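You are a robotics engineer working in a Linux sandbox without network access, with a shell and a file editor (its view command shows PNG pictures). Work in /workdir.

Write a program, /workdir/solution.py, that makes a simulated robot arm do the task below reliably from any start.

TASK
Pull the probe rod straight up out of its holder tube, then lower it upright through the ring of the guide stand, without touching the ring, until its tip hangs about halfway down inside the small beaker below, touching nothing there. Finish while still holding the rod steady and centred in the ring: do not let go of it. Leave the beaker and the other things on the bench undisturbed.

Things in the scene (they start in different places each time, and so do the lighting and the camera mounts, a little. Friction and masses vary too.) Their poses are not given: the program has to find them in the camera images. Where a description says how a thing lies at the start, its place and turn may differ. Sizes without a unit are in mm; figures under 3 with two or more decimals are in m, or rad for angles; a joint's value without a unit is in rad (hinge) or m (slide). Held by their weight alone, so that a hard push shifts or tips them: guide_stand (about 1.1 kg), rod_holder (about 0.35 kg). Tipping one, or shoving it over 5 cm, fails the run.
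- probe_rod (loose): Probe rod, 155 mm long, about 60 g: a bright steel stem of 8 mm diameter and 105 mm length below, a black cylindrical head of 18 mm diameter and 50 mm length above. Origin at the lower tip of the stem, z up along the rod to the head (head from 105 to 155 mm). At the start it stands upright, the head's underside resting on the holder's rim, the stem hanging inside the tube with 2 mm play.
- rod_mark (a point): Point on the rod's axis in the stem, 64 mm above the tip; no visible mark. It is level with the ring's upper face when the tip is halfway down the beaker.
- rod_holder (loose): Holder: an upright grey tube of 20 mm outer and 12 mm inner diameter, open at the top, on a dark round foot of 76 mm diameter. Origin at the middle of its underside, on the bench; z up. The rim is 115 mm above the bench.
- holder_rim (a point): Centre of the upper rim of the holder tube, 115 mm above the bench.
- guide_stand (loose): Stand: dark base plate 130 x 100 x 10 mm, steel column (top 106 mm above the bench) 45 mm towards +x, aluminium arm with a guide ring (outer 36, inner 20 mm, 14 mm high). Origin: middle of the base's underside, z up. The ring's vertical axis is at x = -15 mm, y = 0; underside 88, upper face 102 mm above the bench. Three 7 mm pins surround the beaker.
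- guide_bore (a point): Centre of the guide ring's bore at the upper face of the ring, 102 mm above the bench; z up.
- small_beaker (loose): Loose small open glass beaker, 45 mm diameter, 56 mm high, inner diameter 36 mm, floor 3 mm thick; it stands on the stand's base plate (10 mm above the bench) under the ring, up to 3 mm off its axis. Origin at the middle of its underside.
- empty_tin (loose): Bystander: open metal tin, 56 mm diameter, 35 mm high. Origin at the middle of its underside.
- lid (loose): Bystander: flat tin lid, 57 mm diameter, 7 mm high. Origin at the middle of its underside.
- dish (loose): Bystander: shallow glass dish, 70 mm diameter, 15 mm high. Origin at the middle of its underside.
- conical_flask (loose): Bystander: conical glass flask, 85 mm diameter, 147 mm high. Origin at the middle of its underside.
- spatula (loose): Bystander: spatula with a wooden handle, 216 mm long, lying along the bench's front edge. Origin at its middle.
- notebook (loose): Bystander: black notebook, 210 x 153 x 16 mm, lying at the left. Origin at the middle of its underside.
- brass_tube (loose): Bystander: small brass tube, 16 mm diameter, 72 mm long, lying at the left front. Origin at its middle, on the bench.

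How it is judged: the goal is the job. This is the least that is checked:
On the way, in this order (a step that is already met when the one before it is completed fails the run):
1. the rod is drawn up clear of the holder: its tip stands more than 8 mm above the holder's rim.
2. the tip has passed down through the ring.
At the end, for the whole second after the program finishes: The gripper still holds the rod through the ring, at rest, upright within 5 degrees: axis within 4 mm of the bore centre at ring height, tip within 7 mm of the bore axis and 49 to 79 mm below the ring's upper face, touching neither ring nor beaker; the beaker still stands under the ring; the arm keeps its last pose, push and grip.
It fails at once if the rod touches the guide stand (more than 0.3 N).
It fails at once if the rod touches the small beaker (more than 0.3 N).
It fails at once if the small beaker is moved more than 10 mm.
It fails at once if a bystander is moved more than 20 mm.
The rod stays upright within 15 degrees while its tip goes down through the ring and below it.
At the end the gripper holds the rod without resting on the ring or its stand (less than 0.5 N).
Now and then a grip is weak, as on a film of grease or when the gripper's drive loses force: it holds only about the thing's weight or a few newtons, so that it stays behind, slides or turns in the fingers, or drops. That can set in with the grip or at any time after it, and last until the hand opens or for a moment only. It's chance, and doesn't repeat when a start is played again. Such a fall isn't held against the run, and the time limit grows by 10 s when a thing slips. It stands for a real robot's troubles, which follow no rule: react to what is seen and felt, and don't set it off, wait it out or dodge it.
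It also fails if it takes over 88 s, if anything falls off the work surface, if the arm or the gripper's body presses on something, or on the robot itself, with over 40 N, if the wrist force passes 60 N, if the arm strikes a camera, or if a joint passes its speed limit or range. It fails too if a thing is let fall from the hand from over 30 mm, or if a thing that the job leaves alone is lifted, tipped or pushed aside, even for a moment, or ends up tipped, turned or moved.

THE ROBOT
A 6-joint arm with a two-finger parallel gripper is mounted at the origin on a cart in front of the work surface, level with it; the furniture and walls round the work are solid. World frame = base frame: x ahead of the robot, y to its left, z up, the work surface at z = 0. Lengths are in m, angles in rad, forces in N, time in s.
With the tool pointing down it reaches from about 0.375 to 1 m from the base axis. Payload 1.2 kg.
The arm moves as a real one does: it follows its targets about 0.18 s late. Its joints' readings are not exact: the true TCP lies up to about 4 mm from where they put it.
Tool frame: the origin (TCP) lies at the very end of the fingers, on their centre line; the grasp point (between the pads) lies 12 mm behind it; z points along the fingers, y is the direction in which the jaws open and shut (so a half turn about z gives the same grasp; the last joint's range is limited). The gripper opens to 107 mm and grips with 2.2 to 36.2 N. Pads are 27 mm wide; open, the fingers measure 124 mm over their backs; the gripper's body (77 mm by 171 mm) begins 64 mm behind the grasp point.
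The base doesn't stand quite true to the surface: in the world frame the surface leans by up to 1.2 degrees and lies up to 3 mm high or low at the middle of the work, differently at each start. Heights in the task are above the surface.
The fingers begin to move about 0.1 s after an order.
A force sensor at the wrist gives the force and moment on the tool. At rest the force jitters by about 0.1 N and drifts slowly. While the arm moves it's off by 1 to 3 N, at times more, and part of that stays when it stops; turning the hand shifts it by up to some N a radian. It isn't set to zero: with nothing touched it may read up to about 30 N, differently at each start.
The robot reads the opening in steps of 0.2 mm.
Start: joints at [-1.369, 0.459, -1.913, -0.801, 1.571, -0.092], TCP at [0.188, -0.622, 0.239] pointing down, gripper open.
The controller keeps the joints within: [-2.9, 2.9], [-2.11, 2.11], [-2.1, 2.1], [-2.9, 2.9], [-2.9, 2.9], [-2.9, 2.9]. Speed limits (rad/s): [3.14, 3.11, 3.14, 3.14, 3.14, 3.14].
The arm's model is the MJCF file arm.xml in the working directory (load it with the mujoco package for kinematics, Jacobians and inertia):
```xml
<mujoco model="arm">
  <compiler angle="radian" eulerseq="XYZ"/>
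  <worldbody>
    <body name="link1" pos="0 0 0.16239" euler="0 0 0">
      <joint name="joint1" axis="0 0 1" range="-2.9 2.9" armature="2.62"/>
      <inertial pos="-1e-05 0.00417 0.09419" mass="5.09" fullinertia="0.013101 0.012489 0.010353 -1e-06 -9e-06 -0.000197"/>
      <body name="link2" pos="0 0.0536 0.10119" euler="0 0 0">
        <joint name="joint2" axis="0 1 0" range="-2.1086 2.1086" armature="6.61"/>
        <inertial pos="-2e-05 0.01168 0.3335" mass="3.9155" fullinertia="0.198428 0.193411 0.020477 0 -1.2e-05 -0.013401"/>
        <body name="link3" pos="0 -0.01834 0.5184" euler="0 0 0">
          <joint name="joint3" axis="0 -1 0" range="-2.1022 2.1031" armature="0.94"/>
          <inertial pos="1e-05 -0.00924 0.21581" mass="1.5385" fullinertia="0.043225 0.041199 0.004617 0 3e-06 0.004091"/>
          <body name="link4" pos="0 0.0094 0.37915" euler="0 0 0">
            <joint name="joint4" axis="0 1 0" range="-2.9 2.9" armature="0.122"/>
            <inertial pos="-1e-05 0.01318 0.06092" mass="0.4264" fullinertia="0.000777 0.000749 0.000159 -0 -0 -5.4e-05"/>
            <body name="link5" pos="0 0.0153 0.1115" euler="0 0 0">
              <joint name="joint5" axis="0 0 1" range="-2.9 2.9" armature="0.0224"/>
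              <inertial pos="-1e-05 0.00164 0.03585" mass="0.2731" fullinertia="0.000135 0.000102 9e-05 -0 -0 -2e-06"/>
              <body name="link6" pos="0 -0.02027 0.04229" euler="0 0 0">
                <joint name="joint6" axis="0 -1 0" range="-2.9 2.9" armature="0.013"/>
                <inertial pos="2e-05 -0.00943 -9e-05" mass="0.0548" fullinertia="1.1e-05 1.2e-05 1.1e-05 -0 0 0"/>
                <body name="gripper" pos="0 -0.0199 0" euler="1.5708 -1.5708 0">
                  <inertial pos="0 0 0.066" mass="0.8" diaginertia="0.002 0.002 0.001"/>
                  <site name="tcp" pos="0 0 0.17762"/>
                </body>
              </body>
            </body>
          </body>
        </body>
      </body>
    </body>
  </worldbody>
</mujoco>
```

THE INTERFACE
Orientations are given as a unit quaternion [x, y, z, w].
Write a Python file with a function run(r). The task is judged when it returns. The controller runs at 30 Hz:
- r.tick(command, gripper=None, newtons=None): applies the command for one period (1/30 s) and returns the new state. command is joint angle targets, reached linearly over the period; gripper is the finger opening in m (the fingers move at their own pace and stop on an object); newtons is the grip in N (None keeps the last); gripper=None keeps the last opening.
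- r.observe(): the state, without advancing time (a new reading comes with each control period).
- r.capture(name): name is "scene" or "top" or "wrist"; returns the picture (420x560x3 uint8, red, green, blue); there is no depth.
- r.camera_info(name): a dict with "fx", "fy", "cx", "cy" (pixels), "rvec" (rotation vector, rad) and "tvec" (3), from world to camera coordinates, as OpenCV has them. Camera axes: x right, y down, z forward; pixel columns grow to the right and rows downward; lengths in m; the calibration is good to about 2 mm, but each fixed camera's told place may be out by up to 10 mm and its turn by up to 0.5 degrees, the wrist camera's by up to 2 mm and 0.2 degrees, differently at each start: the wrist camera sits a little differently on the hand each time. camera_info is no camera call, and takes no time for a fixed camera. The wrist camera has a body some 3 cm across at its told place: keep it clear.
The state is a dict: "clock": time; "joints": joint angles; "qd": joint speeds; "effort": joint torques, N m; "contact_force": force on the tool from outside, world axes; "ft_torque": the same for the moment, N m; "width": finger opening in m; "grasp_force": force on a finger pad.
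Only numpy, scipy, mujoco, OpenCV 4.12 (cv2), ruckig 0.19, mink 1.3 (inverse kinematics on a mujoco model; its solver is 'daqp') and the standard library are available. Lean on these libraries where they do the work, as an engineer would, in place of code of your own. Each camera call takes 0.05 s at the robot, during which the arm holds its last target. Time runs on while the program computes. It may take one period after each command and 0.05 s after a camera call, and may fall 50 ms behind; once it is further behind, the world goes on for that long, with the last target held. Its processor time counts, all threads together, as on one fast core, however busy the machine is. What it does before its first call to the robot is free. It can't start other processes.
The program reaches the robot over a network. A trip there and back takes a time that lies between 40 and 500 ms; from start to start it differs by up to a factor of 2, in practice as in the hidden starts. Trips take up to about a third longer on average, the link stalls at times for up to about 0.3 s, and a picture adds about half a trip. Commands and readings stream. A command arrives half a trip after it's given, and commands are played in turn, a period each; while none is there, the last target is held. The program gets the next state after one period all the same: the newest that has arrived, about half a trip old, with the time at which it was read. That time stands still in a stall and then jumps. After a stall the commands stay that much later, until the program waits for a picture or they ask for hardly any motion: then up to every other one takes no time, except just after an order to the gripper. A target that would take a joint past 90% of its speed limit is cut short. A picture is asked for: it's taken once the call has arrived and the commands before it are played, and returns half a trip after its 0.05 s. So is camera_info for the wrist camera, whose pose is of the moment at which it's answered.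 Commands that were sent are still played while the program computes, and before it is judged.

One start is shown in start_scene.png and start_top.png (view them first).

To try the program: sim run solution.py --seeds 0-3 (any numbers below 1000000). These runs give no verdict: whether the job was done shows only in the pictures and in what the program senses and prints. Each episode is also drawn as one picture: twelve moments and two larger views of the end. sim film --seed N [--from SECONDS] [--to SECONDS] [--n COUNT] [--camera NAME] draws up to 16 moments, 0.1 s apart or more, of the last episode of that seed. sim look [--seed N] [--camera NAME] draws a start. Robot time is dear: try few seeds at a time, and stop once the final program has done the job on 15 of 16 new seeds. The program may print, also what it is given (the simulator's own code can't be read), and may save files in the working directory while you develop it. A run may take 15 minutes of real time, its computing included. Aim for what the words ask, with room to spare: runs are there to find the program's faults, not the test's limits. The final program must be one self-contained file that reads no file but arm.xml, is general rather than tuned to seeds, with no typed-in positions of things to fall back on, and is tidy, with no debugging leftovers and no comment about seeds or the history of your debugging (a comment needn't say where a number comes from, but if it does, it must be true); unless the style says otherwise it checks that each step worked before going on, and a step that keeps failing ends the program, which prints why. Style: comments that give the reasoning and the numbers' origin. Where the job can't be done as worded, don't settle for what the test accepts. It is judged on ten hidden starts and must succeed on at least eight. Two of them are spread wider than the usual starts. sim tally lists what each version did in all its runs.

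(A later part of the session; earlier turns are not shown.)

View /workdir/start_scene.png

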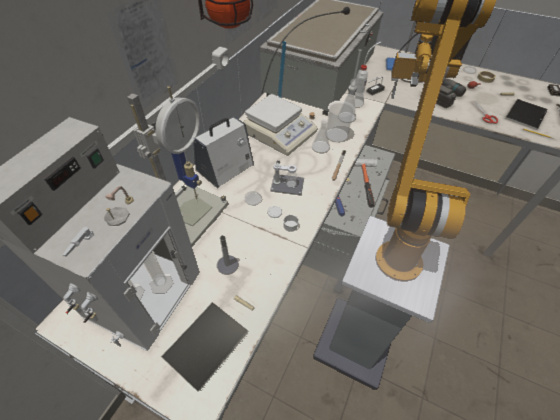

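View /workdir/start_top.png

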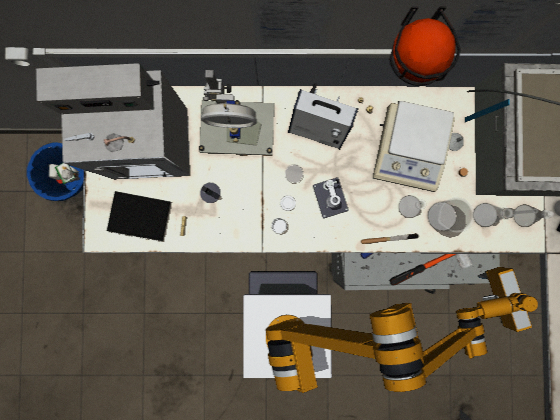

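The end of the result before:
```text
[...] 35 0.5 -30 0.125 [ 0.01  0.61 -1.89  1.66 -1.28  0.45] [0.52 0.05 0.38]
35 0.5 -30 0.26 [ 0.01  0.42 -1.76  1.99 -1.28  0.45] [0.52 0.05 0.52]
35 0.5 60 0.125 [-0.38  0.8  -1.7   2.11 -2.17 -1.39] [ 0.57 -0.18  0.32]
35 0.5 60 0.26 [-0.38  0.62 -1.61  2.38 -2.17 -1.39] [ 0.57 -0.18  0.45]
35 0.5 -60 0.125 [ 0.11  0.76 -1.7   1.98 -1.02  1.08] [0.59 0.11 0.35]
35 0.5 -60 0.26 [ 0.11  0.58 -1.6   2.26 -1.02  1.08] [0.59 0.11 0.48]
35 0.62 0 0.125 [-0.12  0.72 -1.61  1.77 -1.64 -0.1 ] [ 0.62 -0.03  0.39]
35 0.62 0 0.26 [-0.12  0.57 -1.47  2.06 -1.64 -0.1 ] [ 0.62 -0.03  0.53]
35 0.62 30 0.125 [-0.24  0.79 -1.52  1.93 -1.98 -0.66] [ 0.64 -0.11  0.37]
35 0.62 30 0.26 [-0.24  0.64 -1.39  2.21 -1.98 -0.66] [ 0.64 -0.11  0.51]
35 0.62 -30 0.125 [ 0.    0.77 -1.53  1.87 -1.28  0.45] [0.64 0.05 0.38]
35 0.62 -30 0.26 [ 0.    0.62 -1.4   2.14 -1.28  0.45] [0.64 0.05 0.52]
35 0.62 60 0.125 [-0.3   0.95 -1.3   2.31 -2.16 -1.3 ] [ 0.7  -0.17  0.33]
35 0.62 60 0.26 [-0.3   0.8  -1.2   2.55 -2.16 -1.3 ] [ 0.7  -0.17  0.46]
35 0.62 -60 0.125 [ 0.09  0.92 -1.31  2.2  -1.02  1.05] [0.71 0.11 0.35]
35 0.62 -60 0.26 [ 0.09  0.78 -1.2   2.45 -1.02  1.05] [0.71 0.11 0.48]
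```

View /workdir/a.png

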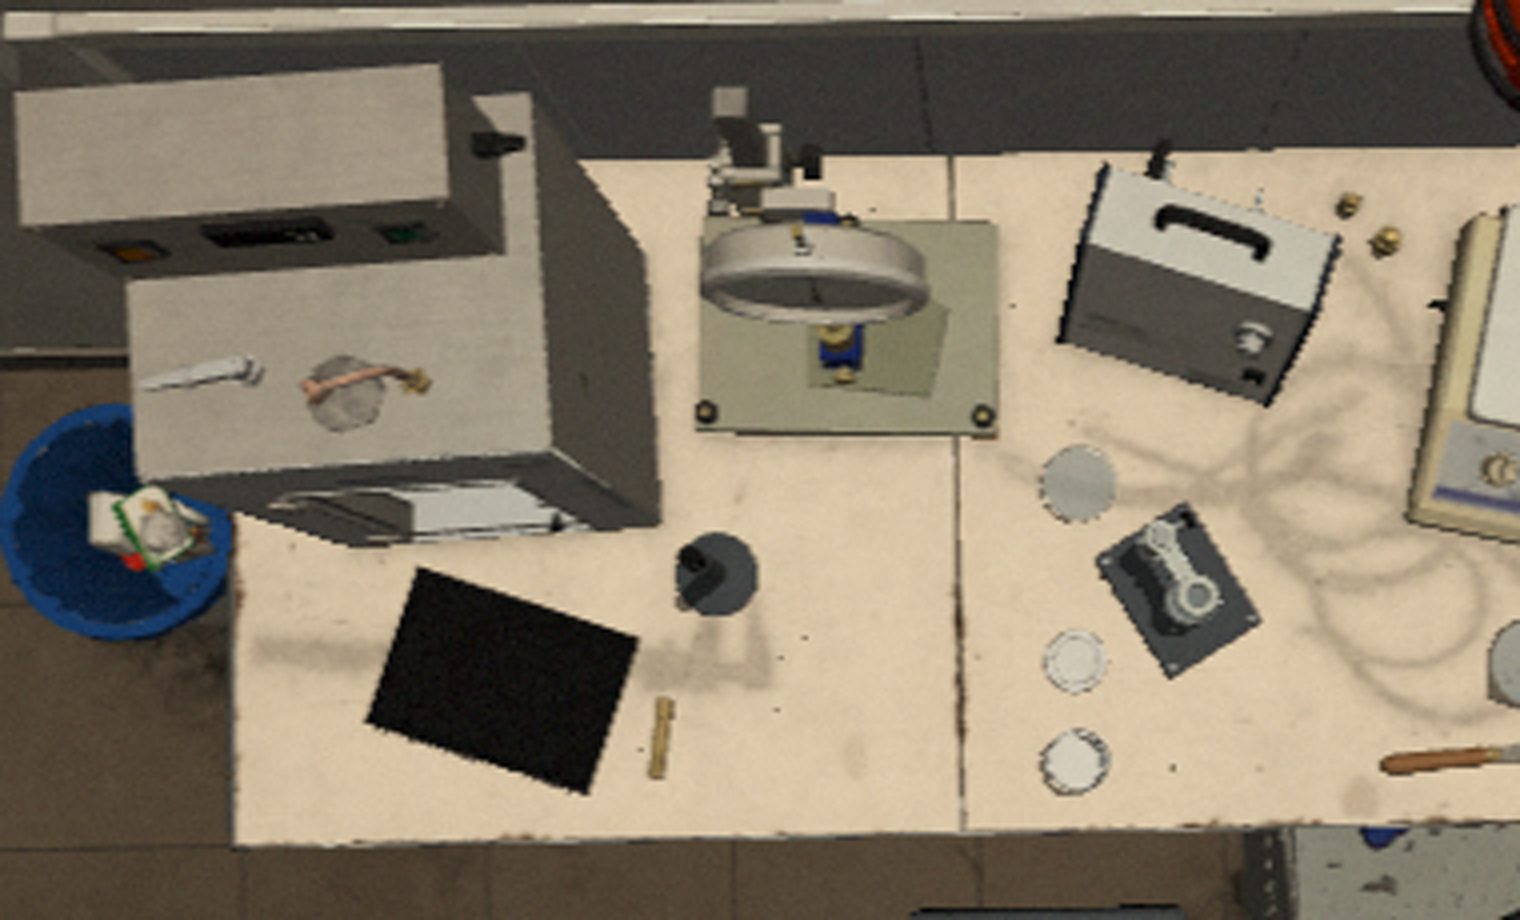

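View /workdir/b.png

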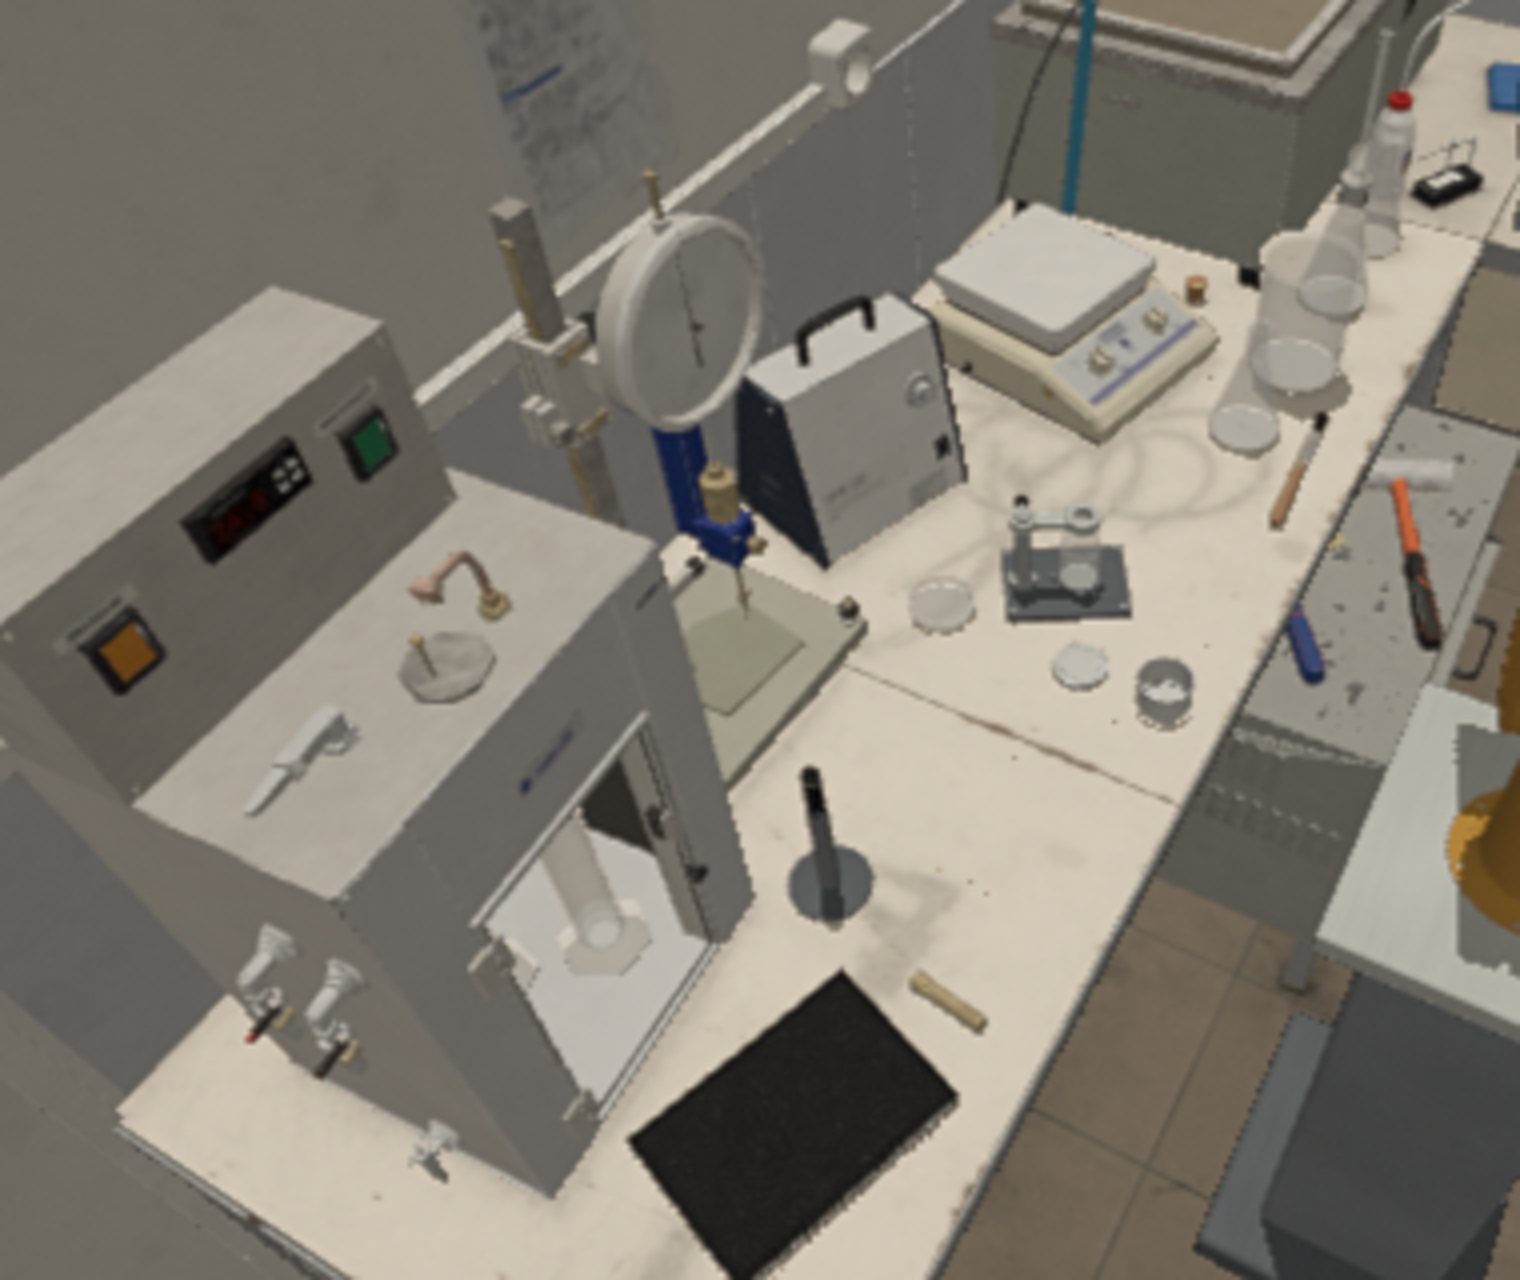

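```bash
cd /workdir; cat > an4.py <<'E'
import numpy as np, pickle, cv2
np.set_printoptions(precision=3,suppress=True)
d=pickle.load(open('data/p0_61688.pkl','rb'))
def P(i): return np.array([[i['fx'],0,i['cx']],[0,i['fy'],i['cy']],[0,0,1]])@np.c_[cv2.Rodrigues(i['rvec'])[0],i['tvec']]
for n,a,b in [('oven top corner',(551,451),(657,541)),('oven base',(662,524),(753,897)),('oven top l',(135,480),(335,900)),('oven back',(530,95),(447,468)),('dial top',(800,240),(655,190)),('dial r',(928,285),(760,270)),('press base r',(998,436),(866,622)),('press brass',(838,335),(718,475)),('box top',(1310,308),(932,318)),('box base',(1268,405),(966,482)),('rod top',(690,557),(811,775)),('ring',(1197,594),(1083,515))]:
    a=(np.array(a)+.5)/4-.5+[20,40];b=(np.array(b)+.5)/4-.5+[20,50]
    X=cv2.triangulatePoints(P(d['top_i']),P(d['scene_i']),a,b);print(n,(X[:3]/X[3]).ravel())
a=cv2.resize(d['top'][100:400,360:560],None,fx=4,fy=4,interpolation=cv2.INTER_CUBIC)
b=cv2.resize(d['scene'][0:300,280:480],None,fx=4,fy=4,interpolation=cv2.INTER_CUBIC)
cv2.imwrite('a.png',np.hstack([a,b])[...,::-1])
E
python an4.py
```

View /workdir/a.png

```text
oven top corner [0.587 0.367 0.446]
oven base [0.58  0.369 0.029]
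oven top l [0.57  0.643 0.453]
oven back [0.82  0.372 0.417]
dial top [0.7   0.186 0.552]
dial r [0.692 0.11  0.45 ]
press base r [0.652 0.069 0.037]
press brass [0.692 0.186 0.307]
box top [ 0.724 -0.185  0.207]
box base [ 0.679 -0.176  0.012]
rod top [0.537 0.32  0.173]
ring [ 0.504 -0.099  0.108]
```

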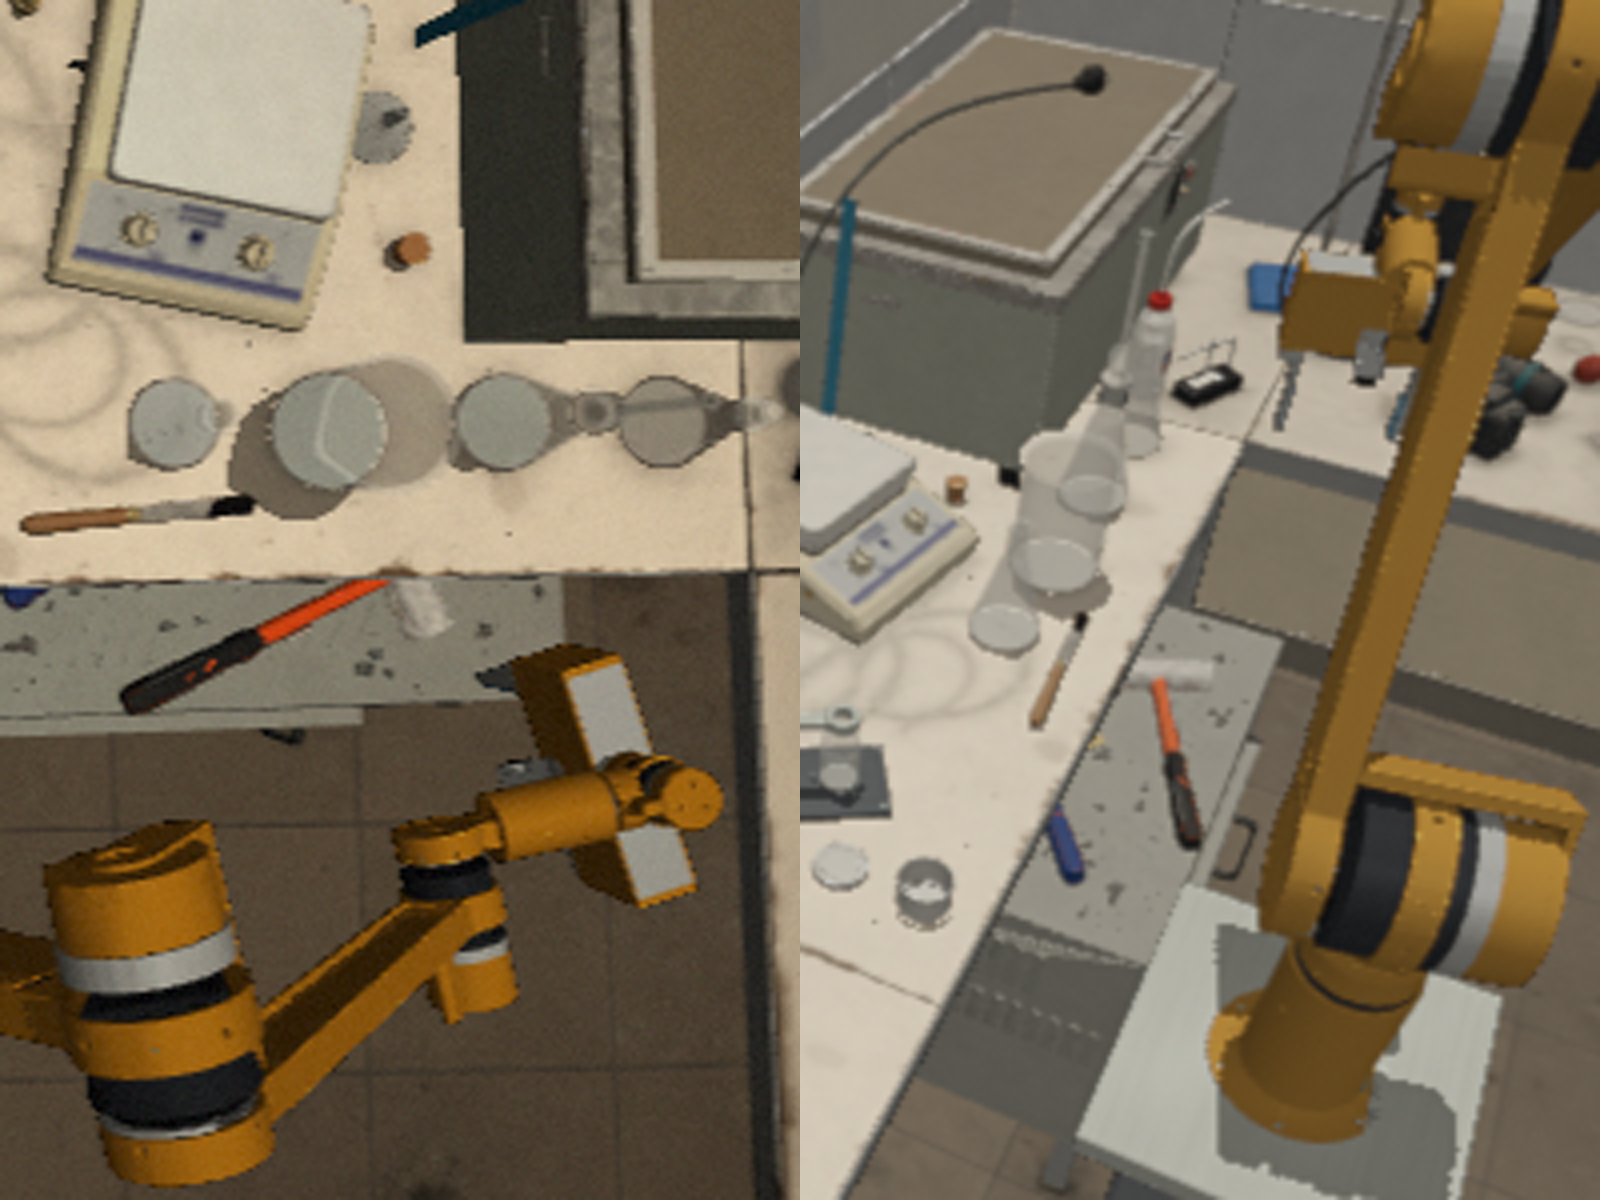

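```bash
cd /workdir; cat > base.py <<'E'
import cv2
import mujoco
import numpy as np
from ruckig import InputParameter, Ruckig, Trajectory
from scipy.spatial.transform import Rotation

cv2.setNumThreads(1)
DT=1/30
UP=np.array([0,0,1.])
MODEL=mujoco.MjModel.from_xml_path('arm.xml'); DATA=mujoco.MjData(MODEL)
QMAX=np.array([2.9,2.11,2.1,2.9,2.9,2.9])-.04
def fk(q):
    DATA.qpos[:]=q; mujoco.mj_kinematics(MODEL,DATA)
    return DATA.site_xpos[0].copy(),DATA.site_xmat[0].reshape(3,3).copy()
def ik(p,R,q):
    q=np.array(q,float);J=np.zeros((6,6))
    for i in range(30):
        a,B=fk(q);e=np.r_[p-a,cv2.Rodrigues(R@B.T)[0].ravel()]
        if abs(e).max()<2e-5:return q if (abs(q)<QMAX).all() else None
        mujoco.mj_comPos(MODEL,DATA)
        mujoco.mj_jacSite(MODEL,DATA,J[:3],J[3:],0);dq=J.T@np.linalg.solve(J@J.T+1e-5*np.eye(6),e);q+=dq*min(1,.4/abs(dq).max())
def ori(a,h):
    z=np.array([np.sin(a)*np.cos(h),np.sin(a)*np.sin(h),-np.cos(a)]);x=np.array([-np.cos(a)*np.cos(h),-np.cos(a)*np.sin(h),-np.sin(a)]);return np.c_[x,np.cross(z,x),z]
READY=np.array([-.3,.15,-1.8,2.05,-1.65,-.15])
def solve(p,R):
    q=READY.copy();q[0]=np.arctan2(p[1],p[0])-.15;q[1]=.5
    return ik(p,R,q)
def KRt(i):
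    return np.array([[i['fx'],0,i['cx']],[0,i['fy'],i['cy']],[0,0,1]]),cv2.Rodrigues(np.array(i['rvec'],float))[0],np.array(i['tvec'],float)
def coarse(img,info):
    K,R,t=KRt(info);C=-R.T@t
    S=.003
    A=np.array([[S,0,.25],[0,S,-.55],[0,0,1]])
    z=.01
    H=K@np.c_[R[:,:2],t+z*R[:,2]]@A
    g=np.log(cv2.cvtColor(img,cv2.COLOR_RGB2GRAY).astype(np.float32)+10)
    g=cv2.warpPerspective(g,H,(175,367),flags=cv2.WARP_INVERSE_MAP|cv2.INTER_LINEAR,borderMode=cv2.BORDER_REPLICATE)
    gs=cv2.GaussianBlur(g,(0,0),.8)
    gx=cv2.Sobel(gs,cv2.CV_32F,1,0)/8;gy=cv2.Sobel(gs,cv2.CV_32F,0,1)/8
    n=np.hypot(gx,gy)+.06;gx/=n;gy/=n
    def match(P,N):
        k=np.zeros((2,61,61),np.float32);ij=np.rint(P/S).astype(int)+30
        for c in (0,1):np.add.at(k[c],(ij[:,1],ij[:,0]),N[:,c]/len(P))
        return cv2.filter2D(gx,-1,k[0])+cv2.filter2D(gy,-1,k[1])
    def at(m,h):
        # map of height h brought to bench coords
        s=(C[2]-z)/(C[2]-h);c=(C[:2]-A[:2,2])/S
        M=np.c_[np.eye(2)*s,c*(1-s)]
        return cv2.warpAffine(m,M,m.shape[::-1],flags=cv2.WARP_INVERSE_MAP|cv2.INTER_LINEAR)
    a=np.linspace(0,2*np.pi,72,endpoint=False);U=np.c_[np.cos(a),np.sin(a)]
    head=at(cv2.GaussianBlur(g,(0,0),1.2),.15)
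    hs=match(.038*U,U)+.25*np.clip(np.median(g)-head,0,1.5)
    ring=at(match(.0195*U,-U)+match(.009*U,U),.102)
    u=np.linspace(-1,1,30);o=np.ones(30)
    P=np.r_[np.c_[u,o],np.c_[u,-o],np.c_[o,u],np.c_[-o,u]]*[.065,.05]+[.015,0]
    N=np.r_[np.c_[0*o,o],np.c_[0*o,-o],np.c_[o,0*o],np.c_[-o,0*o]]
    yaws=np.radians(np.arange(-180,180,6));ss=[]
    for y in yaws:
        Q=np.array([[np.cos(y),np.sin(y)],[-np.sin(y),np.cos(y)]]);ss.append(match(P@Q,N@Q)+.4*ring)
    ss=np.array(ss);k,j,i=np.unravel_index(ss.argmax(),ss.shape)
    st=A[:2]@[i,j,1];s1=ss.max();m=ss.max(0);cv2.circle(m,(int(i),int(j)),20,0,-1);s2=m.max()
    cv2.circle(hs,(int(i),int(j)),22,0,-1)
    j,i=np.unravel_index(hs.argmax(),hs.shape);ho=A[:2]@[i,j,1];h1=hs.max();cv2.circle(hs,(int(i),int(j)),10,0,-1)
    return ho,st,yaws[k],(h1,hs.max(),s1,s2)
class Arm:
    def __init__(s,r):
        s.r=r;s.s=r.observe();s.q=np.array(s.s['joints'])
    def tick(s,q=None,**k):
        if q is not None:s.q=np.array(q)
        s.s=s.r.tick(s.q,**k)
    def goto(s,q,v=1.3,a=2.5):
        i=InputParameter(6);i.current_position=s.q.tolist();i.target_position=list(q);i.max_velocity=[v]*6;i.max_acceleration=[a]*6;i.max_jerk=[10.]*6
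        T=Trajectory(6);Ruckig(6).calculate(i,T)
        for t in np.arange(DT,T.duration+DT,DT):s.tick(T.at_time(min(t,T.duration))[0])
    def settle(s,n=40):
        L=[]
        for k in range(n):
            s.tick();L.append(np.r_[s.s['clock'],s.s['joints']-s.q])
        return np.array(L)
E
cat > an5.py <<'E'
from base import *
import pickle,time
np.set_printoptions(precision=3,suppress=True)
d=pickle.load(open('data/p0_63863.pkl','rb'));info=d['top_i'];K,R,t=KRt(info)
ims=[]
for s in range(48):
    im=cv2.imread('looks/top_%d.png'%s);t0=time.time()
    ho,st,y,sc=coarse(im[...,::-1].copy(),info);print(s,ho,st,round(np.degrees(y)),np.array(sc),round(time.time()-t0,2))
    for p,c in((np.r_[ho,0],(0,0,255)),(np.r_[st,.102],(0,255,0)),(np.r_[st+.06*np.array([np.cos(y),np.sin(y)]),.102],(255,0,0))):
        u=K@(R@p+t);cv2.circle(im,tuple(np.rint(u[:2]/u[2]).astype(int)),3,c,-1)
    ims.append(im[110:270,120:470])
cv2.imwrite('a.png',np.vstack([np.hstack(ims[i*6:i*6+6]) for i in range(8)]))
q0=d['s']['joints']
for s in np.linspace(0,1,11):
    p,R=fk(q0+(READY-q0)*s);print(p,DATA.xpos[4],DATA.xpos[7])
E
python an5.py
```

View /workdir/a.png

```text
Traceback (most recent call last):
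  File "/workdir/an5.py", line 8, in <module>
    ho,st,y,sc=coarse(im[...,::-1].copy(),info);print(s,ho,st,round(np.degrees(y)),np.array(sc),round(time.time()-t0,2))
               ~~~~~~^^^^^^^^^^^^^^^^^^^^^^^^^^
  File "/workdir/base.py", line 59, in coarse
    Q=np.array([[np.cos(y),np.sin(y)],[-np.sin(y),np.cos(y)]]);ss.append(match(P@Q,N@Q)+.4*ring)
                                                                         ~~~~~^^^^^^^^^
  File "/workdir/base.py", line 43, in match
    for c in (0,1):np.add.at(k[c],(ij[:,1],ij[:,0]),N[:,c]/len(P))
                   ~~~~~~~~~^^^^^^^^^^^^^^^^^^^^^^^^^^^^^^^^^^^^^^
IndexError: index 61 is out of bounds for axis 1 with size 61
```

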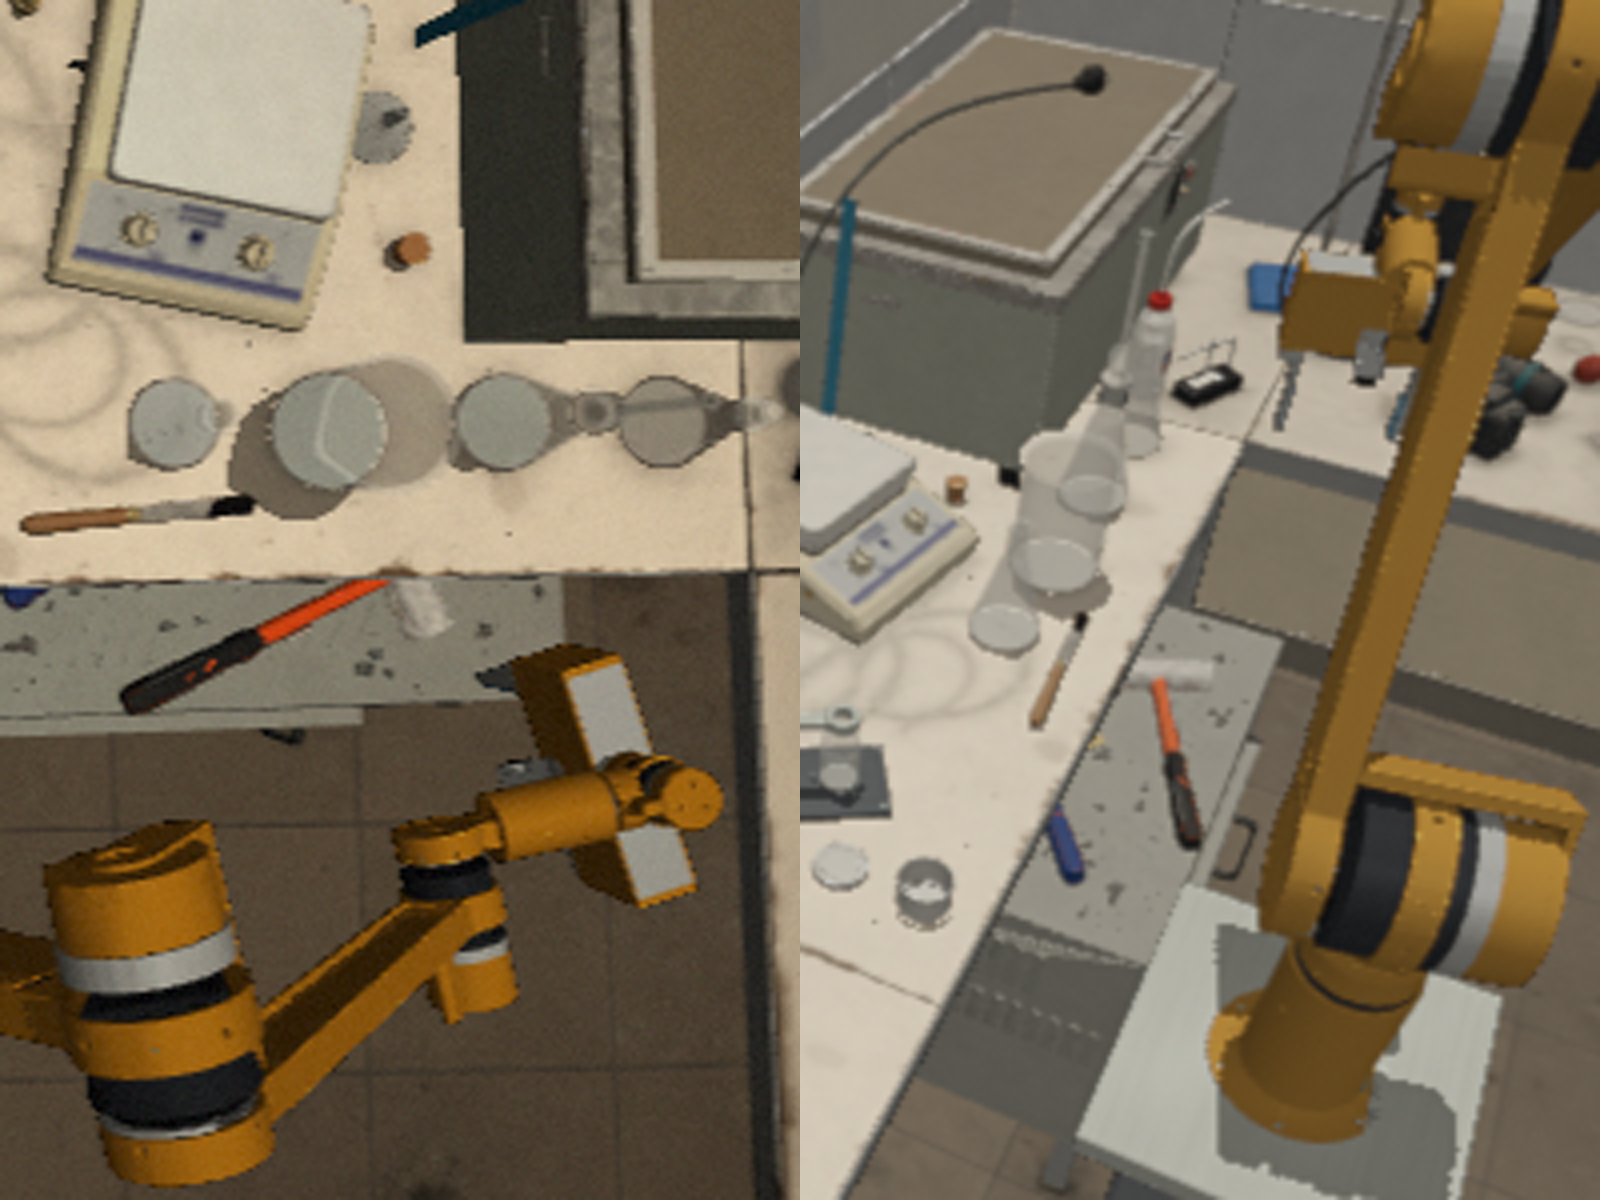

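```bash
cd /workdir; sed -i 's/(2,61,61)/(2,67,67)/; s/astype(int)+30/astype(int)+33/' base.py; python an5.py
```

View /workdir/a.png

```text
0 [ 0.43 -0.07] [0.442 0.275] -36 [1.209 0.823 1.297 0.598] 2.94
1 [0.568 0.338] [ 0.541 -0.091] 30 [1.206 0.835 1.214 0.594] 2.22
2 [ 0.445 -0.268] [0.472 0.293] -24 [1.199 0.826 1.295 0.553] 2.46
3 [0.508 0.221] [ 0.514 -0.214] 12 [1.139 0.824 1.243 0.597] 2.07
4 [ 0.613 -0.1  ] [0.517 0.317] -30 [1.199 0.799 1.272 0.608] 2.31
5 [ 0.595 -0.145] [0.397 0.233] 0 [1.203 0.826 1.295 0.56 ] 2.13
6 [ 0.496 -0.1  ] [0.397 0.254] -12 [1.035 0.768 1.262 0.59 ] 2.13
7 [0.535 0.386] [ 0.46  -0.202] -18 [1.173 0.845 1.244 0.586] 2.78
8 [ 0.478 -0.094] [0.445 0.236] 18 [1.196 0.802 1.297 0.537] 2.71
9 [0.589 0.254] [ 0.547 -0.169] 18 [1.207 0.753 1.328 0.554] 2.65
10 [ 0.544 -0.238] [0.448 0.143] -24 [1.147 0.747 1.238 0.522] 1.91
11 [ 0.451 -0.094] [0.406 0.179] -36 [1.216 0.829 1.202 0.597] 2.84
12 [ 0.508 -0.244] [0.442 0.284] 6 [1.176 0.828 1.286 0.607] 2.58
13 [0.526 0.203] [ 0.523 -0.217] -12 [1.05  0.749 1.214 0.552] 1.99
14 [0.562 0.248] [ 0.439 -0.295] 24 [1.221 0.823 1.274 0.59 ] 2.8
15 [ 0.409 -0.178] [0.535 0.224] -30 [0.989 0.746 1.211 0.56 ] 2.77
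16 [ 0.52  -0.166] [0.451 0.338] 30 [1.21  0.808 1.327 0.585] 2.21
17 [ 0.535 -0.196] [0.535 0.26 ] -6 [1.089 0.74  1.265 0.552] 2.29
18 [0.562 0.197] [ 0.502 -0.244] -30 [1.221 0.803 1.281 0.584] 2.53
19 [0.406 0.173] [ 0.487 -0.145] -30 [1.067 0.741 1.268 0.534] 2.69
20 [0.445 0.194] [ 0.472 -0.262] 6 [1.205 0.838 1.007 0.569] 2.39
21 [ 0.526 -0.226] [0.472 0.341] -30 [1.135 0.719 1.264 0.582] 2.59
22 [0.535 0.281] [ 0.472 -0.049] 12 [1.165 0.815 1.232 0.603] 2.43
23 [ 0.592 -0.151] [0.517 0.221] -30 [1.204 0.832 1.268 0.65 ] 2.64
24 [0.415 0.248] [ 0.454 -0.253] 0 [1.18  0.848 1.315 0.636] 2.35
25 [ 0.553 -0.217] [0.502 0.317] -18 [1.024 0.749 1.238 0.489] 2.28
26 [ 0.574 -0.178] [0.52  0.188] 18 [1.085 0.785 1.226 0.582] 2.62
27 [0.466 0.125] [ 0.577 -0.034] -12 [1.193 0.874 1.231 0.566] 2.14
28 [ 0.607 -0.202] [0.475 0.287] 24 [1.173 0.852 1.277 0.565] 2.44
29 [ 0.391 -0.328] [0.448 0.212] -18 [1.175 0.813 1.303 0.571] 2.56
30 [ 0.421 -0.151] [0.532 0.116] 30 [1.209 0.777 1.23  0.545] 2.73
31 [0.487 0.2  ] [ 0.496 -0.178] 0 [1.143 0.844 1.228 0.545] 2.68
32 [0.583 0.2  ] [ 0.508 -0.01 ] -12 [1.185 0.802 1.264 0.6  ] 2.66
33 [0.526 0.263] [ 0.385 -0.265] -18 [1.188 0.805 1.298 0.562] 1.98
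34 [ 0.634 -0.184] [0.427 0.233] 12 [1.008 0.737 1.269 0.573] 2.22
35 [0.439 0.2  ] [ 0.571 -0.118] 6 [1.01  0.708 1.226 0.56 ] 2.19
36 [ 0.529 -0.178] [0.547 0.206] -24 [1.089 0.781 1.232 0.538] 1.93
37 [ 0.631 -0.097] [0.517 0.191] 18 [1.212 0.823 1.288 0.58 ] 1.88
38 [ 0.409 -0.196] [0.514 0.275] -24 [1.113 0.782 1.218 0.569] 1.91
39 [0.472 0.272] [ 0.577 -0.016] -24 [1.173 0.789 1.208 0.59 ] 2.71
40 [0.604 0.092] [ 0.451 -0.199] -30 [1.131 0.789 1.236 0.571] 2.51
41 [0.505 0.242] [ 0.418 -0.127] 24 [1.088 0.838 1.273 0.533] 2.56
42 [ 0.403 -0.202] [0.4   0.239] 12 [1.046 0.755 1.208 0.504] 1.91
43 [ 0.514 -0.196] [0.397 0.23 ] 24 [1.193 0.811 1.26  0.586] 2.78
44 [0.52  0.134] [ 0.52  -0.172] -6 [1.196 0.8   1.267 0.576] 2.36
45 [ 0.577 -0.19 ] [0.46  0.311] 24 [1.183 0.813 1.192 0.597] 2.69
46 [ 0.505 -0.238] [0.544 0.149] 12 [1.17  0.842 1.185 0.594] 2.46
47 [ 0.562 -0.172] [0.532 0.266] -24 [1.217 0.816 1.322 0.564] 2.7
[ 0.188 -0.622  0.238] [ 0.142 -0.475  0.456] [ 0.188 -0.622  0.416]
[ 0.17  -0.565  0.237] [ 0.191 -0.454  0.474] [ 0.236 -0.586  0.4  ]
[ 0.153 -0.523  0.267] [ 0.237 -0.427  0.493] [ 0.278 -0.541  0.392]
[ 0.153 -0.505  0.316] [ 0.279 -0.395  0.511] [ 0.313 -0.49   0.391]
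[ 0.181 -0.503  0.368] [ 0.317 -0.359  0.529] [ 0.343 -0.435  0.396]
[ 0.24  -0.5    0.406] [ 0.349 -0.319  0.547] [ 0.368 -0.376  0.403]
[ 0.321 -0.478  0.421] [ 0.376 -0.275  0.565] [ 0.385 -0.313  0.414]
[ 0.403 -0.422  0.413] [ 0.397 -0.229  0.583] [ 0.392 -0.245  0.427]
[ 0.463 -0.326  0.391] [ 0.412 -0.181  0.601] [ 0.388 -0.175  0.445]
[ 0.483 -0.2    0.371] [ 0.421 -0.133  0.618] [ 0.371 -0.105  0.47 ]
[ 0.458 -0.061  0.371] [ 0.424 -0.084  0.636] [ 0.343 -0.04   0.505]
```

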